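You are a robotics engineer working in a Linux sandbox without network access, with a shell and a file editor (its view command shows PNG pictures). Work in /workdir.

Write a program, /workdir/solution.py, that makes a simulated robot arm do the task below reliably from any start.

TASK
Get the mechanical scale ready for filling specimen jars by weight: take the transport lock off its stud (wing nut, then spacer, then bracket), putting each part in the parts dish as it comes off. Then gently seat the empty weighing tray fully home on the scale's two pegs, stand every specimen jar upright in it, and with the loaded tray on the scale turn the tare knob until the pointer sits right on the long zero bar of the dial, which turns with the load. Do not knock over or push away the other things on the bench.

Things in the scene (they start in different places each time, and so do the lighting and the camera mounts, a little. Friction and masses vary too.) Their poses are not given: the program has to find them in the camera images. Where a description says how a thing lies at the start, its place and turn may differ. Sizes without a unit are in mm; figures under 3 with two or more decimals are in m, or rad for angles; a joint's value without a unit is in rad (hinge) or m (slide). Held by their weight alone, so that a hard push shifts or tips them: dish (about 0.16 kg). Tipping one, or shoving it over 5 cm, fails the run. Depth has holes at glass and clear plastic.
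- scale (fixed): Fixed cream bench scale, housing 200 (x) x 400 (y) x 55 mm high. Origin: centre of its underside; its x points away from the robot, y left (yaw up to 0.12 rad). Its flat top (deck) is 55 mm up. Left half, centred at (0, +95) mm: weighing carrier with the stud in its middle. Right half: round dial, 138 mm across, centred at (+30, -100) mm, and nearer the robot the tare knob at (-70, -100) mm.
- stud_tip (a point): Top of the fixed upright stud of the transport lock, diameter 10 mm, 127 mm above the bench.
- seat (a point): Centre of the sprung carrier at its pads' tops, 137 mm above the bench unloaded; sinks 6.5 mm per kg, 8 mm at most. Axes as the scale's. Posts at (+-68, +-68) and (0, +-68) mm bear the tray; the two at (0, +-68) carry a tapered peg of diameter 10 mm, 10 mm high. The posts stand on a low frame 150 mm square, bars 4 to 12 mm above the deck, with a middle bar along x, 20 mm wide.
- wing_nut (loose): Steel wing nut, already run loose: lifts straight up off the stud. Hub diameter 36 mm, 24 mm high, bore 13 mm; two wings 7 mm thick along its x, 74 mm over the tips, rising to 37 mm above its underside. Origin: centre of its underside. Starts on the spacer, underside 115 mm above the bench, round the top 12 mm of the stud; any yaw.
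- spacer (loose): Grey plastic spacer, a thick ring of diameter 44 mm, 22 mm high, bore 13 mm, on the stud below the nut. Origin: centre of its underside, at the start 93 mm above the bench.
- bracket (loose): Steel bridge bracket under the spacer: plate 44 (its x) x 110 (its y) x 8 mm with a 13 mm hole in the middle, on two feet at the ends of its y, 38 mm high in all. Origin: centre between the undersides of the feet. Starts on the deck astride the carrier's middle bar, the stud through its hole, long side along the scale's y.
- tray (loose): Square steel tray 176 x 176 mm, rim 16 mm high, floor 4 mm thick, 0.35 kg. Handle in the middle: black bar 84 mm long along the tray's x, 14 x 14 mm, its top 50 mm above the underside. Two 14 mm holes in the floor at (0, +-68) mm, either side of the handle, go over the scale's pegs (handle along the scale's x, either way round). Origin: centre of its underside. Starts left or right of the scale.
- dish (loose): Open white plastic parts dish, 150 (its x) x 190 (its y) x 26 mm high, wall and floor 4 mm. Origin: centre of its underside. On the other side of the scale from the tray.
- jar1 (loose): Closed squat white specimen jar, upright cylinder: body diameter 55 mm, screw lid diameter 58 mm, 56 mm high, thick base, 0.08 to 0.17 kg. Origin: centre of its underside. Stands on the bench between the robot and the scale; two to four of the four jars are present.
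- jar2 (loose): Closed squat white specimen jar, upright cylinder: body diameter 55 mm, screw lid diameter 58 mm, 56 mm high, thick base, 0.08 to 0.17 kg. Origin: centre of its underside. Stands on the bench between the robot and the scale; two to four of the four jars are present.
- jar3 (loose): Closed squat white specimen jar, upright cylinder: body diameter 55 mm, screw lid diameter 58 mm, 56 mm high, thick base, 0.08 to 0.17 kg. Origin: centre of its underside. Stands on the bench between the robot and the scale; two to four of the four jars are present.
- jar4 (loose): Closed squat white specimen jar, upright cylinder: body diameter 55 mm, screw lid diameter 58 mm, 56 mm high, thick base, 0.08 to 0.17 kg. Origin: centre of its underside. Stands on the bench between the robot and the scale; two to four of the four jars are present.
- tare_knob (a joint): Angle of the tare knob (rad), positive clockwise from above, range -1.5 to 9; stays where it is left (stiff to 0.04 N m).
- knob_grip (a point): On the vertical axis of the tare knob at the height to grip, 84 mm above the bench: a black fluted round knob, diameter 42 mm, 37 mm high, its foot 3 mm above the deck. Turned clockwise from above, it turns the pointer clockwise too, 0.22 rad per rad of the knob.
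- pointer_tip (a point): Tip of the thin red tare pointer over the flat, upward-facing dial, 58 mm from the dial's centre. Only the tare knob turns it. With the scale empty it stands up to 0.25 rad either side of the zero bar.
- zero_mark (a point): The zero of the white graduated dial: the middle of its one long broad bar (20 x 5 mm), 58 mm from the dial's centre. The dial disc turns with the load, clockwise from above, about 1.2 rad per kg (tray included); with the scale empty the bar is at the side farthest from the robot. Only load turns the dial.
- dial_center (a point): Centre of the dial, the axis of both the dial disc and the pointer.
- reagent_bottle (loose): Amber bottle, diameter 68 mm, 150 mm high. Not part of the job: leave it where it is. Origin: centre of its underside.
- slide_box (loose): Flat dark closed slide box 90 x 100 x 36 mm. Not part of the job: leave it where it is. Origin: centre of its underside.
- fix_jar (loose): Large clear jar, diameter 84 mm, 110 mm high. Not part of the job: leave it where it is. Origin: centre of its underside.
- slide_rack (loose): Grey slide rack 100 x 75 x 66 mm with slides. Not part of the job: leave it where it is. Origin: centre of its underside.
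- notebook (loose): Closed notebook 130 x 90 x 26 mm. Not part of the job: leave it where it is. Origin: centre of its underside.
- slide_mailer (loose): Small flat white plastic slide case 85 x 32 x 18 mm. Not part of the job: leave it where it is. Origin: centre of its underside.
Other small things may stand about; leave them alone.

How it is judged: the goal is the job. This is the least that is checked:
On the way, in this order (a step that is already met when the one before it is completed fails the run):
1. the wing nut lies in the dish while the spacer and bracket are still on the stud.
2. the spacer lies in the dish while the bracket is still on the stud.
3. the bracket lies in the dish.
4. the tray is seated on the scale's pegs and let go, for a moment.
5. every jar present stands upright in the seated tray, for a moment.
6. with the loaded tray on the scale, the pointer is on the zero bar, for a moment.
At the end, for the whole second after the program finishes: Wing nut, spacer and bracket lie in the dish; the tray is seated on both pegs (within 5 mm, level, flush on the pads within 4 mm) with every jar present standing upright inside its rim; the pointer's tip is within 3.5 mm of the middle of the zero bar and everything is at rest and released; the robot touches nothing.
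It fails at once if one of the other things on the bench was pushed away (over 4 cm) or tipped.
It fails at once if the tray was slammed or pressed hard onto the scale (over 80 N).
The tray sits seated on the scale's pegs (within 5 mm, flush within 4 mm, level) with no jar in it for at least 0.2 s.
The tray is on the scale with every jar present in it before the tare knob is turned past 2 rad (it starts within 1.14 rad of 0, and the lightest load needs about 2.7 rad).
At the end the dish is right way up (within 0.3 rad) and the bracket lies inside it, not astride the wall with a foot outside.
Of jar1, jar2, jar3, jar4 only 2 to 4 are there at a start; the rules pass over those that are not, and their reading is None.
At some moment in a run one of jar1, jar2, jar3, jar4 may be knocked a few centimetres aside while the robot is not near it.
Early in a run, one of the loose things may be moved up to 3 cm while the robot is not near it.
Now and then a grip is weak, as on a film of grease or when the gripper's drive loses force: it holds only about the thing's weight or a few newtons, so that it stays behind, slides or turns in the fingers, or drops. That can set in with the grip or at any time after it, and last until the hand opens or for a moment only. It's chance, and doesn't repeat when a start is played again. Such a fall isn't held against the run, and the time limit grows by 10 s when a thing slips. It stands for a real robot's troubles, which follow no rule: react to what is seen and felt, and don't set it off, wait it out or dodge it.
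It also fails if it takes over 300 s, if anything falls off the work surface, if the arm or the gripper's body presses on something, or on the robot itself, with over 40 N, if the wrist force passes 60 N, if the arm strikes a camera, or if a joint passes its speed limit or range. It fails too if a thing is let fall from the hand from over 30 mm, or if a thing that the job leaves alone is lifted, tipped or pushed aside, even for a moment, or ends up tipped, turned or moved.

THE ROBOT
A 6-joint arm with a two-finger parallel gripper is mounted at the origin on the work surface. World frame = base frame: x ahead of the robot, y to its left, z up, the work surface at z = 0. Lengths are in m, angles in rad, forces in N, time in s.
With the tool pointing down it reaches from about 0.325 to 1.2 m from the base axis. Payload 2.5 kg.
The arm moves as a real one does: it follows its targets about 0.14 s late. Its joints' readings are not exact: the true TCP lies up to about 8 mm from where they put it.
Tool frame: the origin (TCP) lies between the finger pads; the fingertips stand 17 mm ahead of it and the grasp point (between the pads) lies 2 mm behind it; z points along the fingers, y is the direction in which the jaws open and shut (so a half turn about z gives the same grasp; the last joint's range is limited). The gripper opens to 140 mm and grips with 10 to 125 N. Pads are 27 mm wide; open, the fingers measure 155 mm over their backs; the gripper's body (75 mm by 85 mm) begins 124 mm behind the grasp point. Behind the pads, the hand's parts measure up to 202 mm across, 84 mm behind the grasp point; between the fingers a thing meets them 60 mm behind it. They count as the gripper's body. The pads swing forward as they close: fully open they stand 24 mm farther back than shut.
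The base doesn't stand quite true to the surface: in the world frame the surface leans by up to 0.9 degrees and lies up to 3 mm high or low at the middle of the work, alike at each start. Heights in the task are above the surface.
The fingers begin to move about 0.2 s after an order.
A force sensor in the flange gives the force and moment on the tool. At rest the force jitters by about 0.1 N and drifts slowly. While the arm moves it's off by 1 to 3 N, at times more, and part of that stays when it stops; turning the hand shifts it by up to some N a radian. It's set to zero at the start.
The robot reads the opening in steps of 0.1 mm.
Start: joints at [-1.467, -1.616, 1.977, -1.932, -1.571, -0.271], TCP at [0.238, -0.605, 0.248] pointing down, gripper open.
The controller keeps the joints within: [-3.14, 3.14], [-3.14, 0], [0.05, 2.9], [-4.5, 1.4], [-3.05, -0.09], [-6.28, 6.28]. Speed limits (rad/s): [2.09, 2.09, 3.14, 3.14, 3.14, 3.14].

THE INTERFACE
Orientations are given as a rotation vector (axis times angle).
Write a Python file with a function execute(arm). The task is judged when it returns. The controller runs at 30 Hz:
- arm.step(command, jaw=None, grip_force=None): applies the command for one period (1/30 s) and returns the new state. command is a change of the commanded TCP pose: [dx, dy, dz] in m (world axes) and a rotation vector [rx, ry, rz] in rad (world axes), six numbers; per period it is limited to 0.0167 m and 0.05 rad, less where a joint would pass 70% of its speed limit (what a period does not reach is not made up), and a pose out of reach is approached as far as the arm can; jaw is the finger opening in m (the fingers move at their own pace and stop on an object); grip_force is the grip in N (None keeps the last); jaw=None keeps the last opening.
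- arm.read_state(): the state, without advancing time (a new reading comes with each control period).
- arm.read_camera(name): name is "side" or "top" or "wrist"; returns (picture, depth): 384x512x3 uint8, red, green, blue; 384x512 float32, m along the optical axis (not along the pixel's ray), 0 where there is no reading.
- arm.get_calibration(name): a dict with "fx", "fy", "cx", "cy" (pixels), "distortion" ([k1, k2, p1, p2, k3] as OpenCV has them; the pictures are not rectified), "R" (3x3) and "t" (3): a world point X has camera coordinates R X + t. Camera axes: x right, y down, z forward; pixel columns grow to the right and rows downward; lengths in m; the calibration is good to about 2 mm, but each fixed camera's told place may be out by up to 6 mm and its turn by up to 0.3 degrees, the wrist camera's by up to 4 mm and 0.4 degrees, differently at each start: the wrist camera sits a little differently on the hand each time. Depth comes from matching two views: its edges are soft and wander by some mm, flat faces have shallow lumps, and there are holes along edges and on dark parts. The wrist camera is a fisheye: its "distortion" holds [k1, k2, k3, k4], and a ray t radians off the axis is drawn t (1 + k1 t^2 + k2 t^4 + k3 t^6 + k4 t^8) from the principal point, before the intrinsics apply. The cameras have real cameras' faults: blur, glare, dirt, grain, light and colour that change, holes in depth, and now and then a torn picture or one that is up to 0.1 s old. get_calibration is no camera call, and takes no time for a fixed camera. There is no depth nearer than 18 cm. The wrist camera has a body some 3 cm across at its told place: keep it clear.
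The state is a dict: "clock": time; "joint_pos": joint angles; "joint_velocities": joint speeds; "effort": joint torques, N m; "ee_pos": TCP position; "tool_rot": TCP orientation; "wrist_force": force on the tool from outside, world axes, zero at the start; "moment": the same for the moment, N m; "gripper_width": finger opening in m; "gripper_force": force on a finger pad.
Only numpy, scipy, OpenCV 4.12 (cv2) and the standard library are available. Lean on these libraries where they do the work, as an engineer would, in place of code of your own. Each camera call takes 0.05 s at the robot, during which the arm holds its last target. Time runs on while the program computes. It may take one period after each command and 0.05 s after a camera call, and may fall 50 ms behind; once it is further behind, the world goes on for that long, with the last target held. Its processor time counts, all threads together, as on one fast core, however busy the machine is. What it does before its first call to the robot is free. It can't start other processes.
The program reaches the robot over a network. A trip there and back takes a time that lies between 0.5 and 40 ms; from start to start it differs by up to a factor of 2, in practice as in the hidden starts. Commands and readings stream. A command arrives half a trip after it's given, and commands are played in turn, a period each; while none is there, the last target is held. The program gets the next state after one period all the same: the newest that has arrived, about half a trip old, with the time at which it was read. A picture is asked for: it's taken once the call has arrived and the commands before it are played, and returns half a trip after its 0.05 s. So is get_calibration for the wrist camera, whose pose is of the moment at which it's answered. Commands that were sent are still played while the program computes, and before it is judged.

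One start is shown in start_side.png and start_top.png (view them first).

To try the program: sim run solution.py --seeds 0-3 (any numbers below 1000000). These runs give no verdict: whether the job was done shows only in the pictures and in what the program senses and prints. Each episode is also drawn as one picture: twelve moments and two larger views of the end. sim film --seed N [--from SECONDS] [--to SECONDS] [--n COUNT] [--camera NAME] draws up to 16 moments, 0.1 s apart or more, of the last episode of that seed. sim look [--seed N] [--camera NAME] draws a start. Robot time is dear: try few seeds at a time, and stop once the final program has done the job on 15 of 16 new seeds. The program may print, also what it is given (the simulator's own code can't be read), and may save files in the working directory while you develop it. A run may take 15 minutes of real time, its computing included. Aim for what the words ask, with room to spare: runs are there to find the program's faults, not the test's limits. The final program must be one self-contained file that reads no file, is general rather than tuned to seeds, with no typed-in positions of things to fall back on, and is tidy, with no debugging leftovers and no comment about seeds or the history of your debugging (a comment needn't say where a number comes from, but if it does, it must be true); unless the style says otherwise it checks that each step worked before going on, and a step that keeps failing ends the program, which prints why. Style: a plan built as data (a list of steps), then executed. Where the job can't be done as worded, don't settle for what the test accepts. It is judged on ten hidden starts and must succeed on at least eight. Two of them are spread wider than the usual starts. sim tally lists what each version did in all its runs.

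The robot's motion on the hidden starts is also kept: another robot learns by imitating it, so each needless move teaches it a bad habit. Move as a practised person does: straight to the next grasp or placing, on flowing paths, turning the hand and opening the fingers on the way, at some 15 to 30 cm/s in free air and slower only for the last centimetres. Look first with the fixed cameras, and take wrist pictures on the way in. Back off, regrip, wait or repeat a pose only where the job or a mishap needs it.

View /workdir/start_side.png

View /workdir/start_top.png

```bash
cd /workdir; ls -la; sim --help; sim run --help; sim look --help; sim film --help; nproc; python3 -V
```

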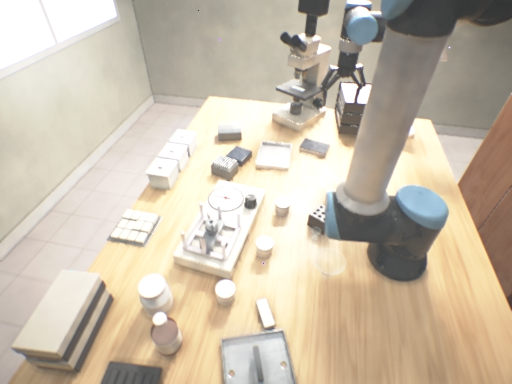

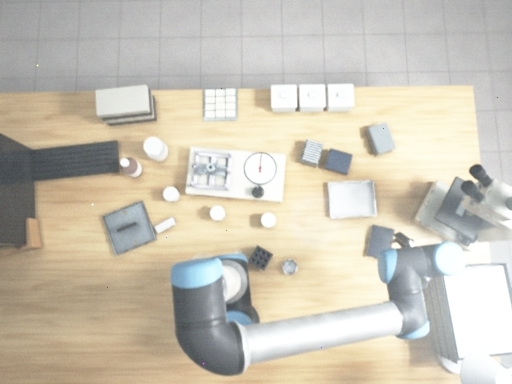

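```text
total 476
drwxr-xr-x  3 agent agent   4096 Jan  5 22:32 .
drwxr-xr-x 23 root  root    4096 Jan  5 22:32 ..
drwxr-xr-x  2 agent agent   4096 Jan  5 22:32 pics
-rw-r--r--  1 agent agent 227979 Jan  1  1970 start_side.png
-rw-r--r--  1 agent agent 243383 Jan  1  1970 start_top.png
usage: sim [-h] {run,look,film,tally} ...

positional arguments:
  {run,look,film,tally}

options:
  -h, --help            show this help message and exit
usage: sim run [-h] [--seeds SEEDS] [--film] program

positional arguments:
  program

options:
  -h, --help     show this help message and exit
  --seeds SEEDS
  --film
usage: sim look [-h] [--seed SEED] [--camera CAMERA]

options:
  -h, --help       show this help message and exit
  --seed SEED
  --camera CAMERA
usage: sim film [-h] [--seed SEED] [--from START] [--to STOP] [--n N]
                [--camera CAMERA]

options:
  -h, --help       show this help message and exit
  --seed SEED
  --from START
  --to STOP
  --n N
  --camera CAMERA
4
Python 3.13.15
```

```bash
cd /workdir; mkdir -p d; cat > grab.py <<'E'
import numpy as np, pickle, time, os
def execute(arm):
    out={'state':arm.read_state()}
    for n in ('top','side','wrist'):
        out[n]=[arm.read_camera(n) for _ in range(3)]
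        out[n+'_cal']=arm.get_calibration(n)
    k=len([f for f in os.listdir('/workdir/d') if f.startswith('s')])
    name='/workdir/d/s%d.pkl'%int(abs(out['top_cal']['t'][0])*1e7%1e5)
    pickle.dump(out,open(name,'wb'))
    print(name,out['state'])
    for n in ('top','side','wrist'): print(n,out[n+'_cal'])
E
time sim run grab.py --seeds 0-1; ls d pics; sim look --seed 2 --camera top; sim tally
```

```text
seed 0: ran (1.81 s)
  peaks (forces smoothed over 0.04 s; joint_speed as a share of its limit): {'wrist_N': 0.05, 'joint_speed': 0.0}
  printed:
    /workdir/d/s46410.pkl {'clock': 0.0, 'joint_pos': array([-1.46701009, -1.61630541,  1.9774192 , -1.93189628, -1.57079945,
           -0.27102602]), 'joint_velocities': array([ 6.70257554e-04,  2.91462021e-05, -1.08644579e-03, -7.59328954e-04,
           -6.62226927e-04, -2.32293216e-04]), 'effort': array([ 2.56631487e-01, -4.01514403e+01, -4.45084962e+01, -4.26135697e+00,
            1.10840946e-02,  9.49044606e-03]), 'ee_pos': array([ 0.23794532, -0.60488424,  0.248204  ]), 'tool_rot': array([-2.59641788e+00,  1.76866187e+00,  1.77782204e-05]), 'wrist_force': array([0., 0., 0.]), 'moment': array([-6.15304141e-05, -8.65752584e-04,  5.23702742e-04]), 'gripper_force': 0.0, 'gripper_width': 0.140026}
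    top {'fx': 428.312, 'fy': 428.312, 'cx': 255.5, 'cy': 191.5, 'distortion': array([0., 0., 0., 0., 0.]), 'R': array([[-0.00729509, -0.99997061,  0.00235634],
           [-0.9851907 ,  0.00678354, -0.17132798],
           [ 0.17130696, -0.00357129, -0.98521123]]), 't': array([-0.09464101,  0.54922441,  1.70394969])}
    side {'fx': 314.88800000000003, 'fy': 314.472, 'cx': 253.708, 'cy': 192.716, 'distortion': array([-0.04968,  0.05976, -0.0006 ,  0.00123, -0.02101]), 'R': array([[-0.97737266, -0.21057026,  0.02007135],
           [-0.15649101,  0.65597968, -0.73837743],
           [ 0.14231393, -0.72481089, -0.67408895]]), 't': array([0.50470389, 0.22421083, 1.0660963 ])}
    wrist {'fx': 122.0, 'fy': 121.75999999999999, 'cx': 256.3, 'cy': 189.62, 'distortion': array([ 0.1013, -0.0175,  0.    ,  0.    ]), 'R': array([[-9.30120339e-01, -3.67254078e-01, -7.73189218e-04],
           [-3.58417408e-01,  9.07277183e-01,  2.19966074e-01],
           [-8.00819409e-02,  2.04872044e-01, -9.75507216e-01]]), 't': array([0.02212302, 0.60631829, 0.60321851])}
seed 1: ran (1.81 s)
  peaks (forces smoothed over 0.04 s; joint_speed as a share of its limit): {'wrist_N': 0.05, 'joint_speed': 0.0}
  printed:
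    /workdir/d/s23388.pkl {'clock': 0.0, 'joint_pos': array([-1.46699789, -1.61629423,  1.97740218, -1.93190842, -1.570796  ,
           -0.27099374]), 'joint_velocities': array([ 0.00015155,  0.0003948 , -0.00097581, -0.00047837,  0.00078117,
            0.0004222 ]), 'effort': array([ 2.61775506e-01, -4.01825461e+01, -4.44967557e+01, -4.25783420e+00,
            3.72968715e-02,  2.20918862e-02]), 'ee_pos': array([ 0.23795535, -0.60489534,  0.24820958]), 'tool_rot': array([ 2.59640476e+00, -1.76869109e+00,  4.59265888e-06]), 'wrist_force': array([0., 0., 0.]), 'moment': array([0.01003456, 0.00668932, 0.00378113]), 'gripper_force': 0.0, 'gripper_width': 0.140026}
    top {'fx': 428.312, 'fy': 428.312, 'cx': 255.5, 'cy': 191.5, 'distortion': array([0., 0., 0., 0., 0.]), 'R': array([[-2.02214824e-02, -9.99791684e-01, -2.77115224e-03],
           [-9.84242335e-01,  2.03938260e-02, -1.75644860e-01],
           [ 1.75664785e-01, -8.24314096e-04, -9.84449696e-01]]), 't': array([-0.07233882,  0.54350752,  1.72643095])}
    side {'fx': 314.88800000000003, 'fy': 314.472, 'cx': 253.708, 'cy': 192.716, 'distortion': array([-0.04968,  0.05976, -0.0006 ,  0.00123, -0.02101]), 'R': array([[-0.98385861, -0.17860135, -0.01112624],
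           [-0.11321107,  0.66938468, -0.73423934],
           [ 0.13858388, -0.72112808, -0.67879953]]), 't': array([0.51310518, 0.1959211 , 1.09012203])}
    wrist {'fx': 122.0, 'fy': 121.75999999999999, 'cx': 256.3, 'cy': 189.62, 'distortion': array([ 0.1013, -0.0175,  0.    ,  0.    ]), 'R': array([[-9.30120339e-01, -3.67254078e-01, -7.73189218e-04],
           [-3.58417408e-01,  9.07277183e-01,  2.19966074e-01],
           [-8.00819409e-02,  2.04872044e-01, -9.75507216e-01]]), 't': array([0.022123  , 0.60631813, 0.60321914])}
2 run
d:
s23388.pkl
s46410.pkl

pics:
picture: /workdir/pics/look_1.png
version 1, grab.py: 2 runs, on seeds 0-1; peak wrist force 0 N, highest fall 0 mm, largest shift of a thing to be left alone 0 mm
The program as it stands hasn't run.

real	0m6.475s
user	0m0.027s
sys	0m0.000s
```

```bash
cd /workdir; mv d/s46410.pkl d/start0.pkl; mv d/s23388.pkl d/start1.pkl
cat > grab.py <<'E'
import numpy as np, pickle, time, os
def execute(arm):
    out={'state':arm.read_state()}
    for n in ('top','side','wrist'):
        out[n]=[arm.read_camera(n) for _ in range(2 if n=='top' else 1)]
        out[n+'_cal']=arm.get_calibration(n)
    name='/workdir/d/s%d.pkl'%int(abs(out['top_cal']['t'][0])*1e7%1e5)
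    pickle.dump(out,open(name,'wb'))
    print(name)
E
sim run grab.py --seeds 2-13 > log; python3 - <<'E'
import re,os
t=open('/workdir/log').read()
for s,n in zip(re.findall(r'seed (\d+):',t),re.findall(r'/workdir/d/\S+',t)): os.rename(n,f'/workdir/d/start{s}.pkl')
import pickle,cv2,numpy as np
D=[pickle.load(open(f'/workdir/d/start{s}.pkl','rb')) for s in range(14)]
for k in range(2):
  ims=[cv2.resize(d['top'][0][0][60:340,:,::-1],None,fx=1.6,fy=1.6,interpolation=cv2.INTER_CUBIC) for d in D[k*6:k*6+8]]
  cv2.imwrite(f'/workdir/pics/a{k}.png',np.vstack([np.hstack(ims[i:i+2]) for i in range(0,8,2)]))
d=D[0]
def hm(d,n):
  c=d[n+'_cal'];z=d[n][0][1];v,u=np.mgrid[:384,:512]
  P=np.stack([(u-c['cx'])/c['fx']*z,(v-c['cy'])/c['fy']*z,z],-1)
  W=(P-c['t'])@c['R'];h=cv2.applyColorMap(np.clip((W[...,2]+.02)/.18*255,0,255).astype(np.uint8),cv2.COLORMAP_TURBO);h[z==0]=0
  return h
w=d['wrist'][0]
im=np.vstack([np.hstack([hm(d,'top'),hm(d,'side')]),np.hstack([w[0][...,::-1],cv2.applyColorMap(np.clip(w[1]*400,0,255).astype(np.uint8),cv2.COLORMAP_TURBO)])])
cv2.imwrite('/workdir/pics/b.png',cv2.resize(im,None,fx=1.8,fy=1.8,interpolation=cv2.INTER_NEAREST))
from scipy.spatial.transform import Rotation as R
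c=d['wrist_cal'];T=R.from_rotvec(d['state']['tool_rot']).as_matrix()
print(T,T.T@(-c['R'].T@c['t']-d['state']['ee_pos']),T.T@c['R'].T)
for n in('top','side'):c=d[n+'_cal'];print(-c['R'].T@c['t'])
E
```

View /workdir/pics/a0.png

View /workdir/pics/a1.png

View /workdir/pics/b.png

```text
[[ 3.66097823e-01 -9.30576372e-01 -4.53827895e-06]
 [-9.30576372e-01 -3.66097823e-01  1.34413325e-05]
 [-1.41696404e-05 -6.97627392e-07 -1.00000000e+00]] [ 0.0741229  -0.02269188 -0.2068887 ] [[ 1.24294790e-03 -9.75509659e-01 -2.19953085e-01]
 [ 9.99998929e-01  1.38241656e-03 -4.80166637e-04]
 [ 7.72473979e-04 -2.19952253e-01  9.75510333e-01]]
[ 0.24850193 -0.09227861  1.77307089]
[0.3766504  0.7319161  0.87406587]
```

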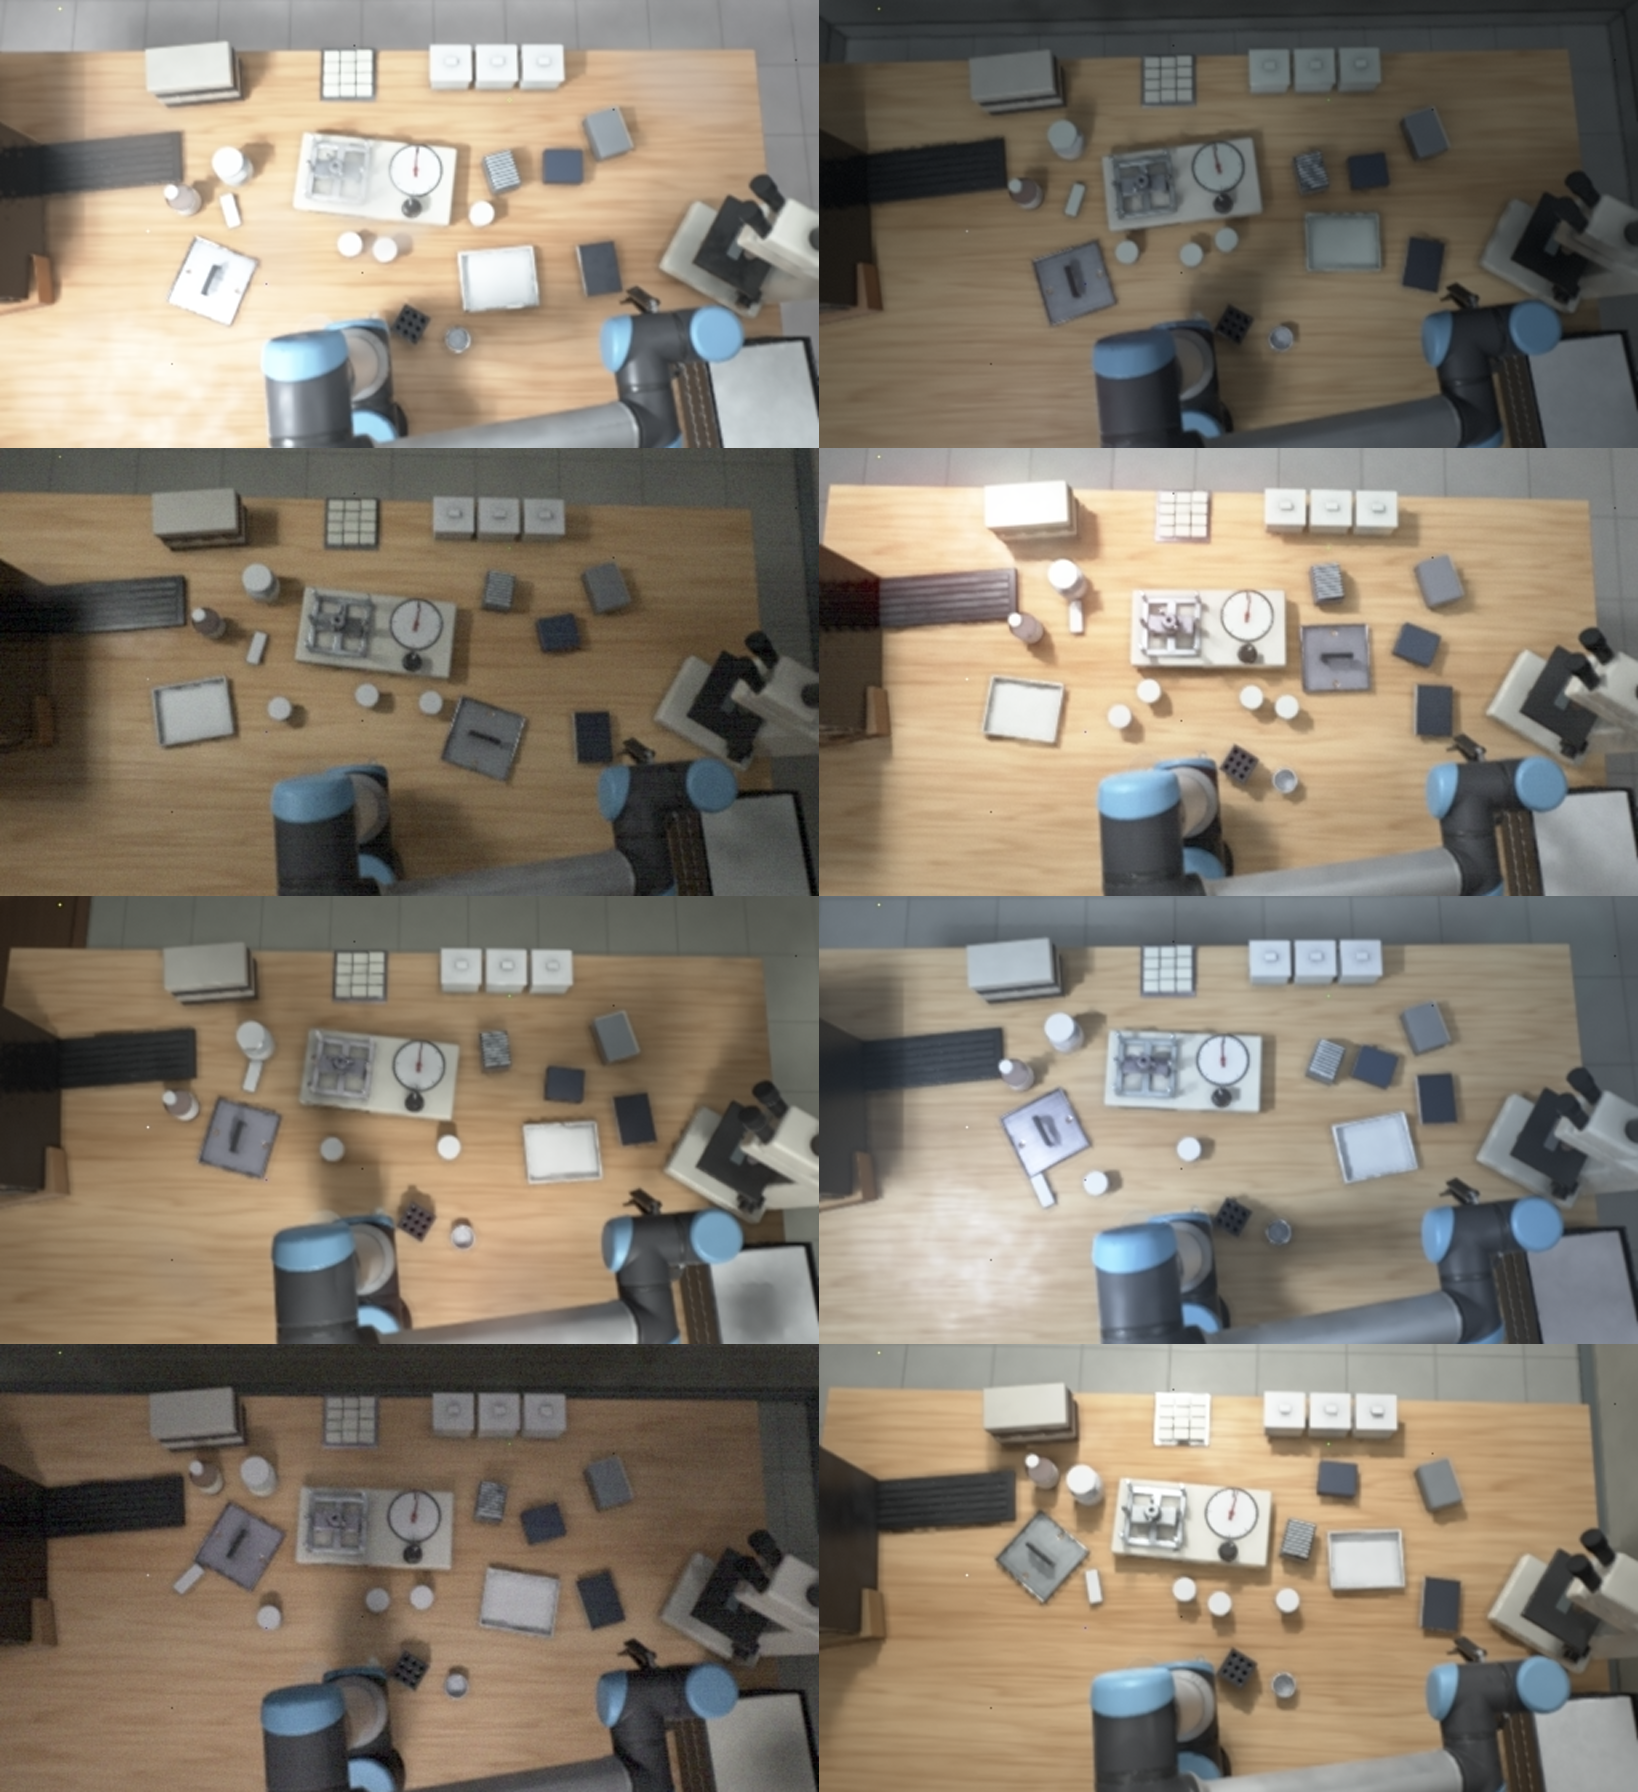

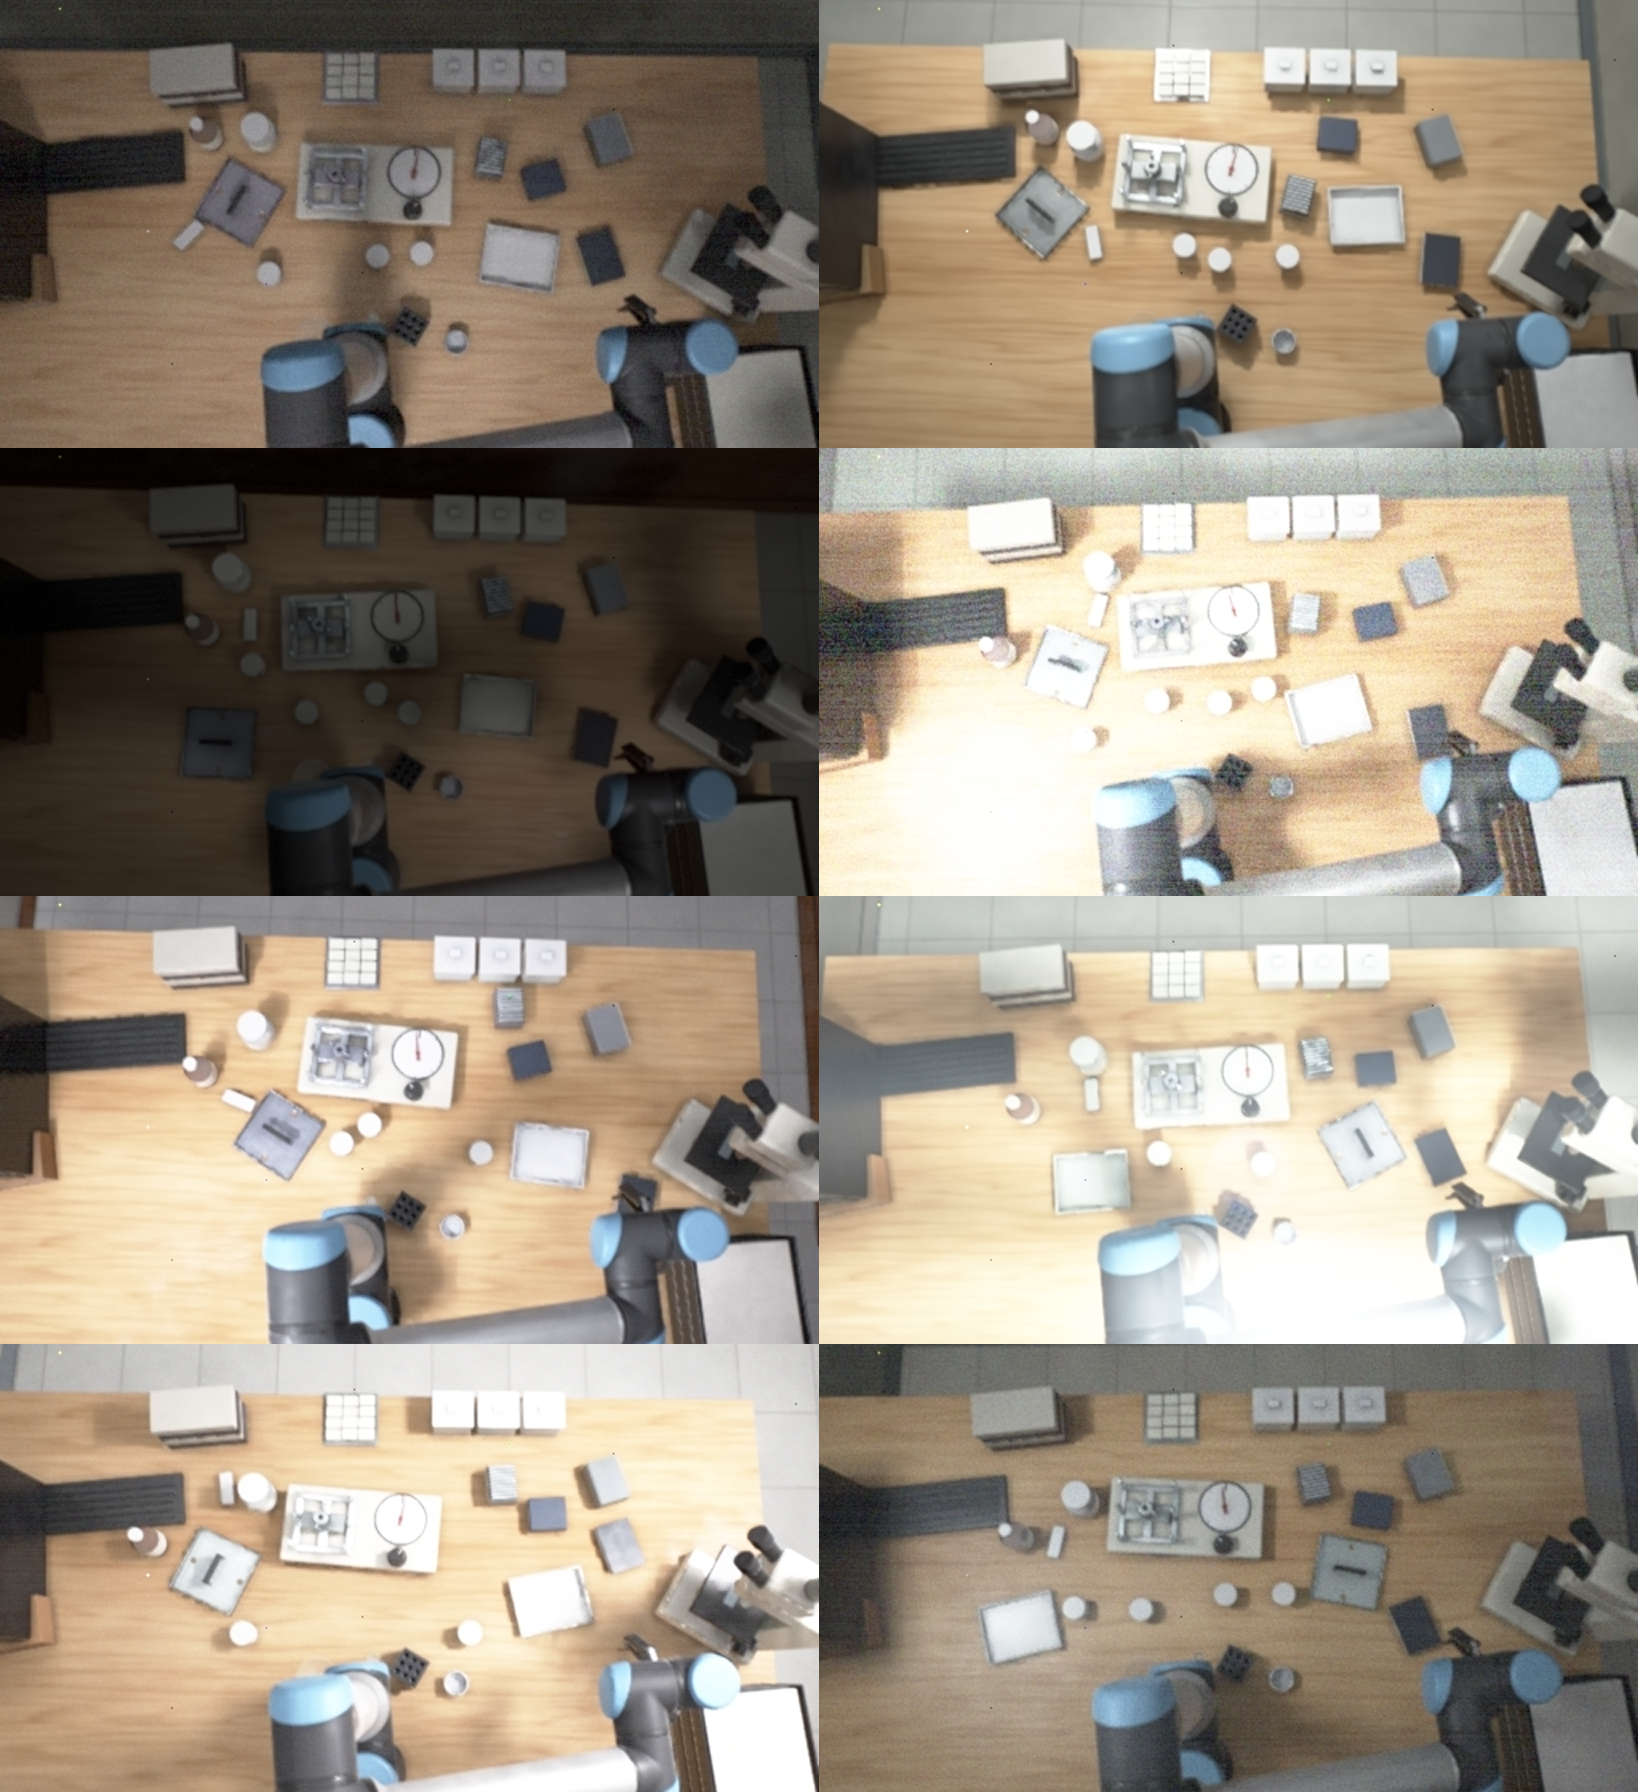

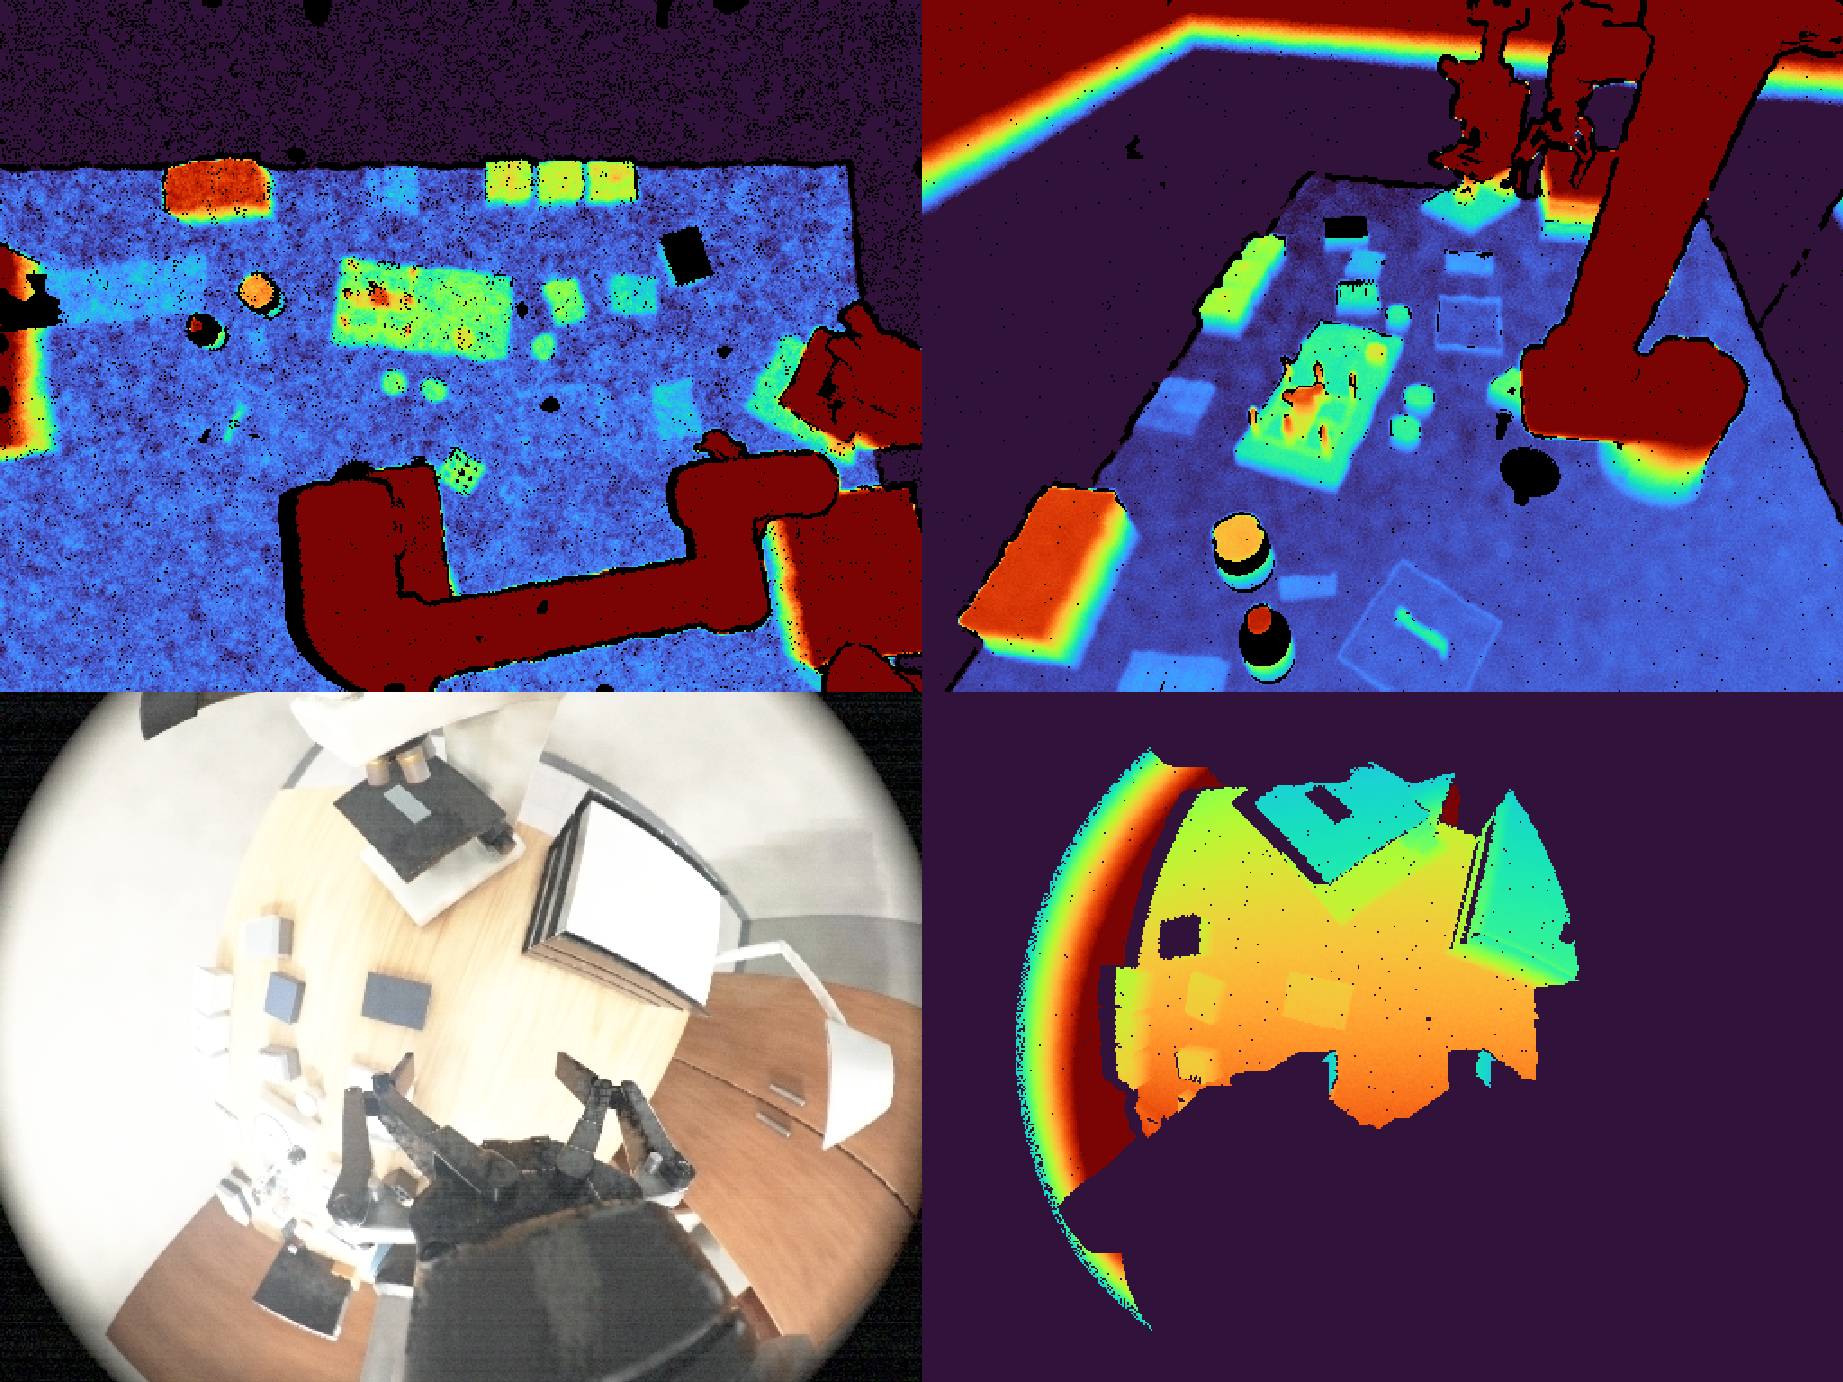

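```bash
cd /workdir; cat > dev0.py <<'E'
import pickle,cv2,numpy as np
def rays(c,fish=False):
    v,u=np.mgrid[:384,:512];K=np.array([[c['fx'],0,c['cx']],[0,c['fy'],c['cy']],[0,0,1]])
    px=np.stack([u,v],-1).reshape(-1,1,2).astype(np.float64)
    xy=(cv2.fisheye.undistortPoints(px,K,c['distortion']) if fish else cv2.undistortPoints(px,K,c['distortion'])).reshape(384,512,2)
    return np.dstack([xy,np.ones((384,512))])
def cloud(z,c,fish=False):
    return ((rays(c,fish)*z[...,None])[z>0]-c['t'])@c['R']
def plane(P):
    Q=P[(P[:,0]>.2)&(P[:,0]<.75)&(abs(P[:,1])<.6)&(abs(P[:,2])<.03)]
    for tol in(.015,.01,.006,.006):
        A=np.c_[Q[:,:2]-[.45,0],np.ones(len(Q))];k=np.linalg.lstsq(A,Q[:,2],rcond=None)[0];r=Q[:,2]-A@k;Q=Q[abs(r)<max(tol,2.5*r.std())]
    return k,r.std()
def hmap(P,res=.004):
    i=((.8-P[:,0])/res).astype(int);j=((.7-P[:,1])/res).astype(int);H=np.full((int(.7/res),int(1.4/res)),-1.)
    ok=(i>=0)&(i<H.shape[0])&(j>=0)&(j<H.shape[1]);np.maximum.at(H,(i[ok],j[ok]),P[ok,2]);return H
def col(H,lo=-.01,hi=.07):
    h=cv2.applyColorMap(np.clip((H-lo)/(hi-lo)*255,0,255).astype(np.uint8),cv2.COLORMAP_TURBO);h[H<-.5]=0;return h
if __name__=='__main__':
  rows=[]
  for s in range(14):
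    d=pickle.load(open(f'd/start{s}.pkl','rb'));row=[]
    a,b=d['top'][0][1],d['top'][1][1];m=(a>0)&(b>0)&(a<1.9)
    print(s,'framediff',np.median(abs(a-b)[m]).round(4),end=' ')
    for n in('top','side','wrist'):
        P=cloud(d[n][0][1],d[n+'_cal'],n=='wrist');k,sd=plane(P);print(n,(k*1e3).round(1),round(sd*1e3,1),end=' ')
        P[:,2]-=np.c_[P[:,:2]-[.45,0],np.ones(len(P))]@k
        if n!='wrist':row.append(col(hmap(P,.005)))
    print()
    if s in(2,8,9,11):rows.append(np.hstack(row))
  cv2.imwrite('pics/b.png',cv2.resize(np.vstack(rows),None,fx=3,fy=3,interpolation=cv2.INTER_NEAREST))
E
python3 dev0.py
```

View /workdir/pics/b.png

```text
0 framediff 0.0051 top [-1.8  0.2  2.1] 6.7 side [-11.1   1.2  -7.3] 3.1 wrist [ 0.3 -8.8  5.5] 2.3 
1 framediff 0.0051 top [-4.4  0.8  2.3] 7.0 side [-6.9 -4.2  1.1] 2.8 wrist [-2.2 -5.4  4.9] 2.7 
2 framediff 0.0052 top [ 0.8 -0.8  9.3] 6.9 side [-1.7 -0.1  0.7] 2.7 wrist [ -7.1 -13.2   1.4] 2.3 
3 framediff 0.0053 top [-3.2 -4.2 -0.3] 6.9 side [-3.5 -6.9  6. ] 2.7 wrist [-0.5 -4.2  6.8] 2.7 
4 framediff 0.0052 top [ 0.9  0.6 -1.8] 6.9 side [-7.5  0.8 -1.4] 2.7 wrist [ -3.1 -12.1  -0.4] 2.9 
5 framediff 0.0052 top [ 0.8 -0.8  2.4] 7.1 side [-1.8  1.3 -2.1] 2.7 wrist [ -3.5 -13.9   0.7] 2.7 
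6 framediff 0.0052 top [ 1.  -3.8  4.3] 7.0 side [ 3.2 -2.7  3.2] 2.6 wrist [-2.6 -5.2  9. ] 2.4 
7 framediff 0.0051 top [ 3.9 -2.2  3.9] 6.6 side [-1.5 -1.9  6.1] 2.6 wrist [-5.  -5.1  7.3] 2.7 
8 framediff 0.0053 top [-3.1 -4.5  8.4] 6.9 side [-9.  -3.3  7.5] 2.9 wrist [ -6.9 -11.8   1.6] 2.3 
9 framediff 0.0052 top [ 1.9 -0.5  7.1] 6.9 side [-2.3  2.4 -7.2] 3.0 wrist [ -4.2 -14.8   1.9] 2.3 
10 framediff 0.0052 top [-1.8  2.8  1.4] 6.8 side [-6.9  1.1 -2.6] 2.7 wrist [ -1.9 -11.2   0.3] 2.7 
11 framediff 0.0054 top [-6.4 -3.2  5.3] 6.9 side [-5.3 -0.9  9.4] 2.6 wrist [ -8.9 -10.2  -0.4] 2.7 
12 framediff 0.0051 top [ 6.7  1.9 -1.3] 6.8 side [-1.4 -1.9  7.9] 2.7 wrist [ -1.  -11.8   4.9] 2.7 
13 framediff 0.0052 top [6.5 2.7 4.1] 7.2 side [-9.7 -1.1  8.9] 2.7 wrist [ -4.7 -12.7   4.9] 2.7
```

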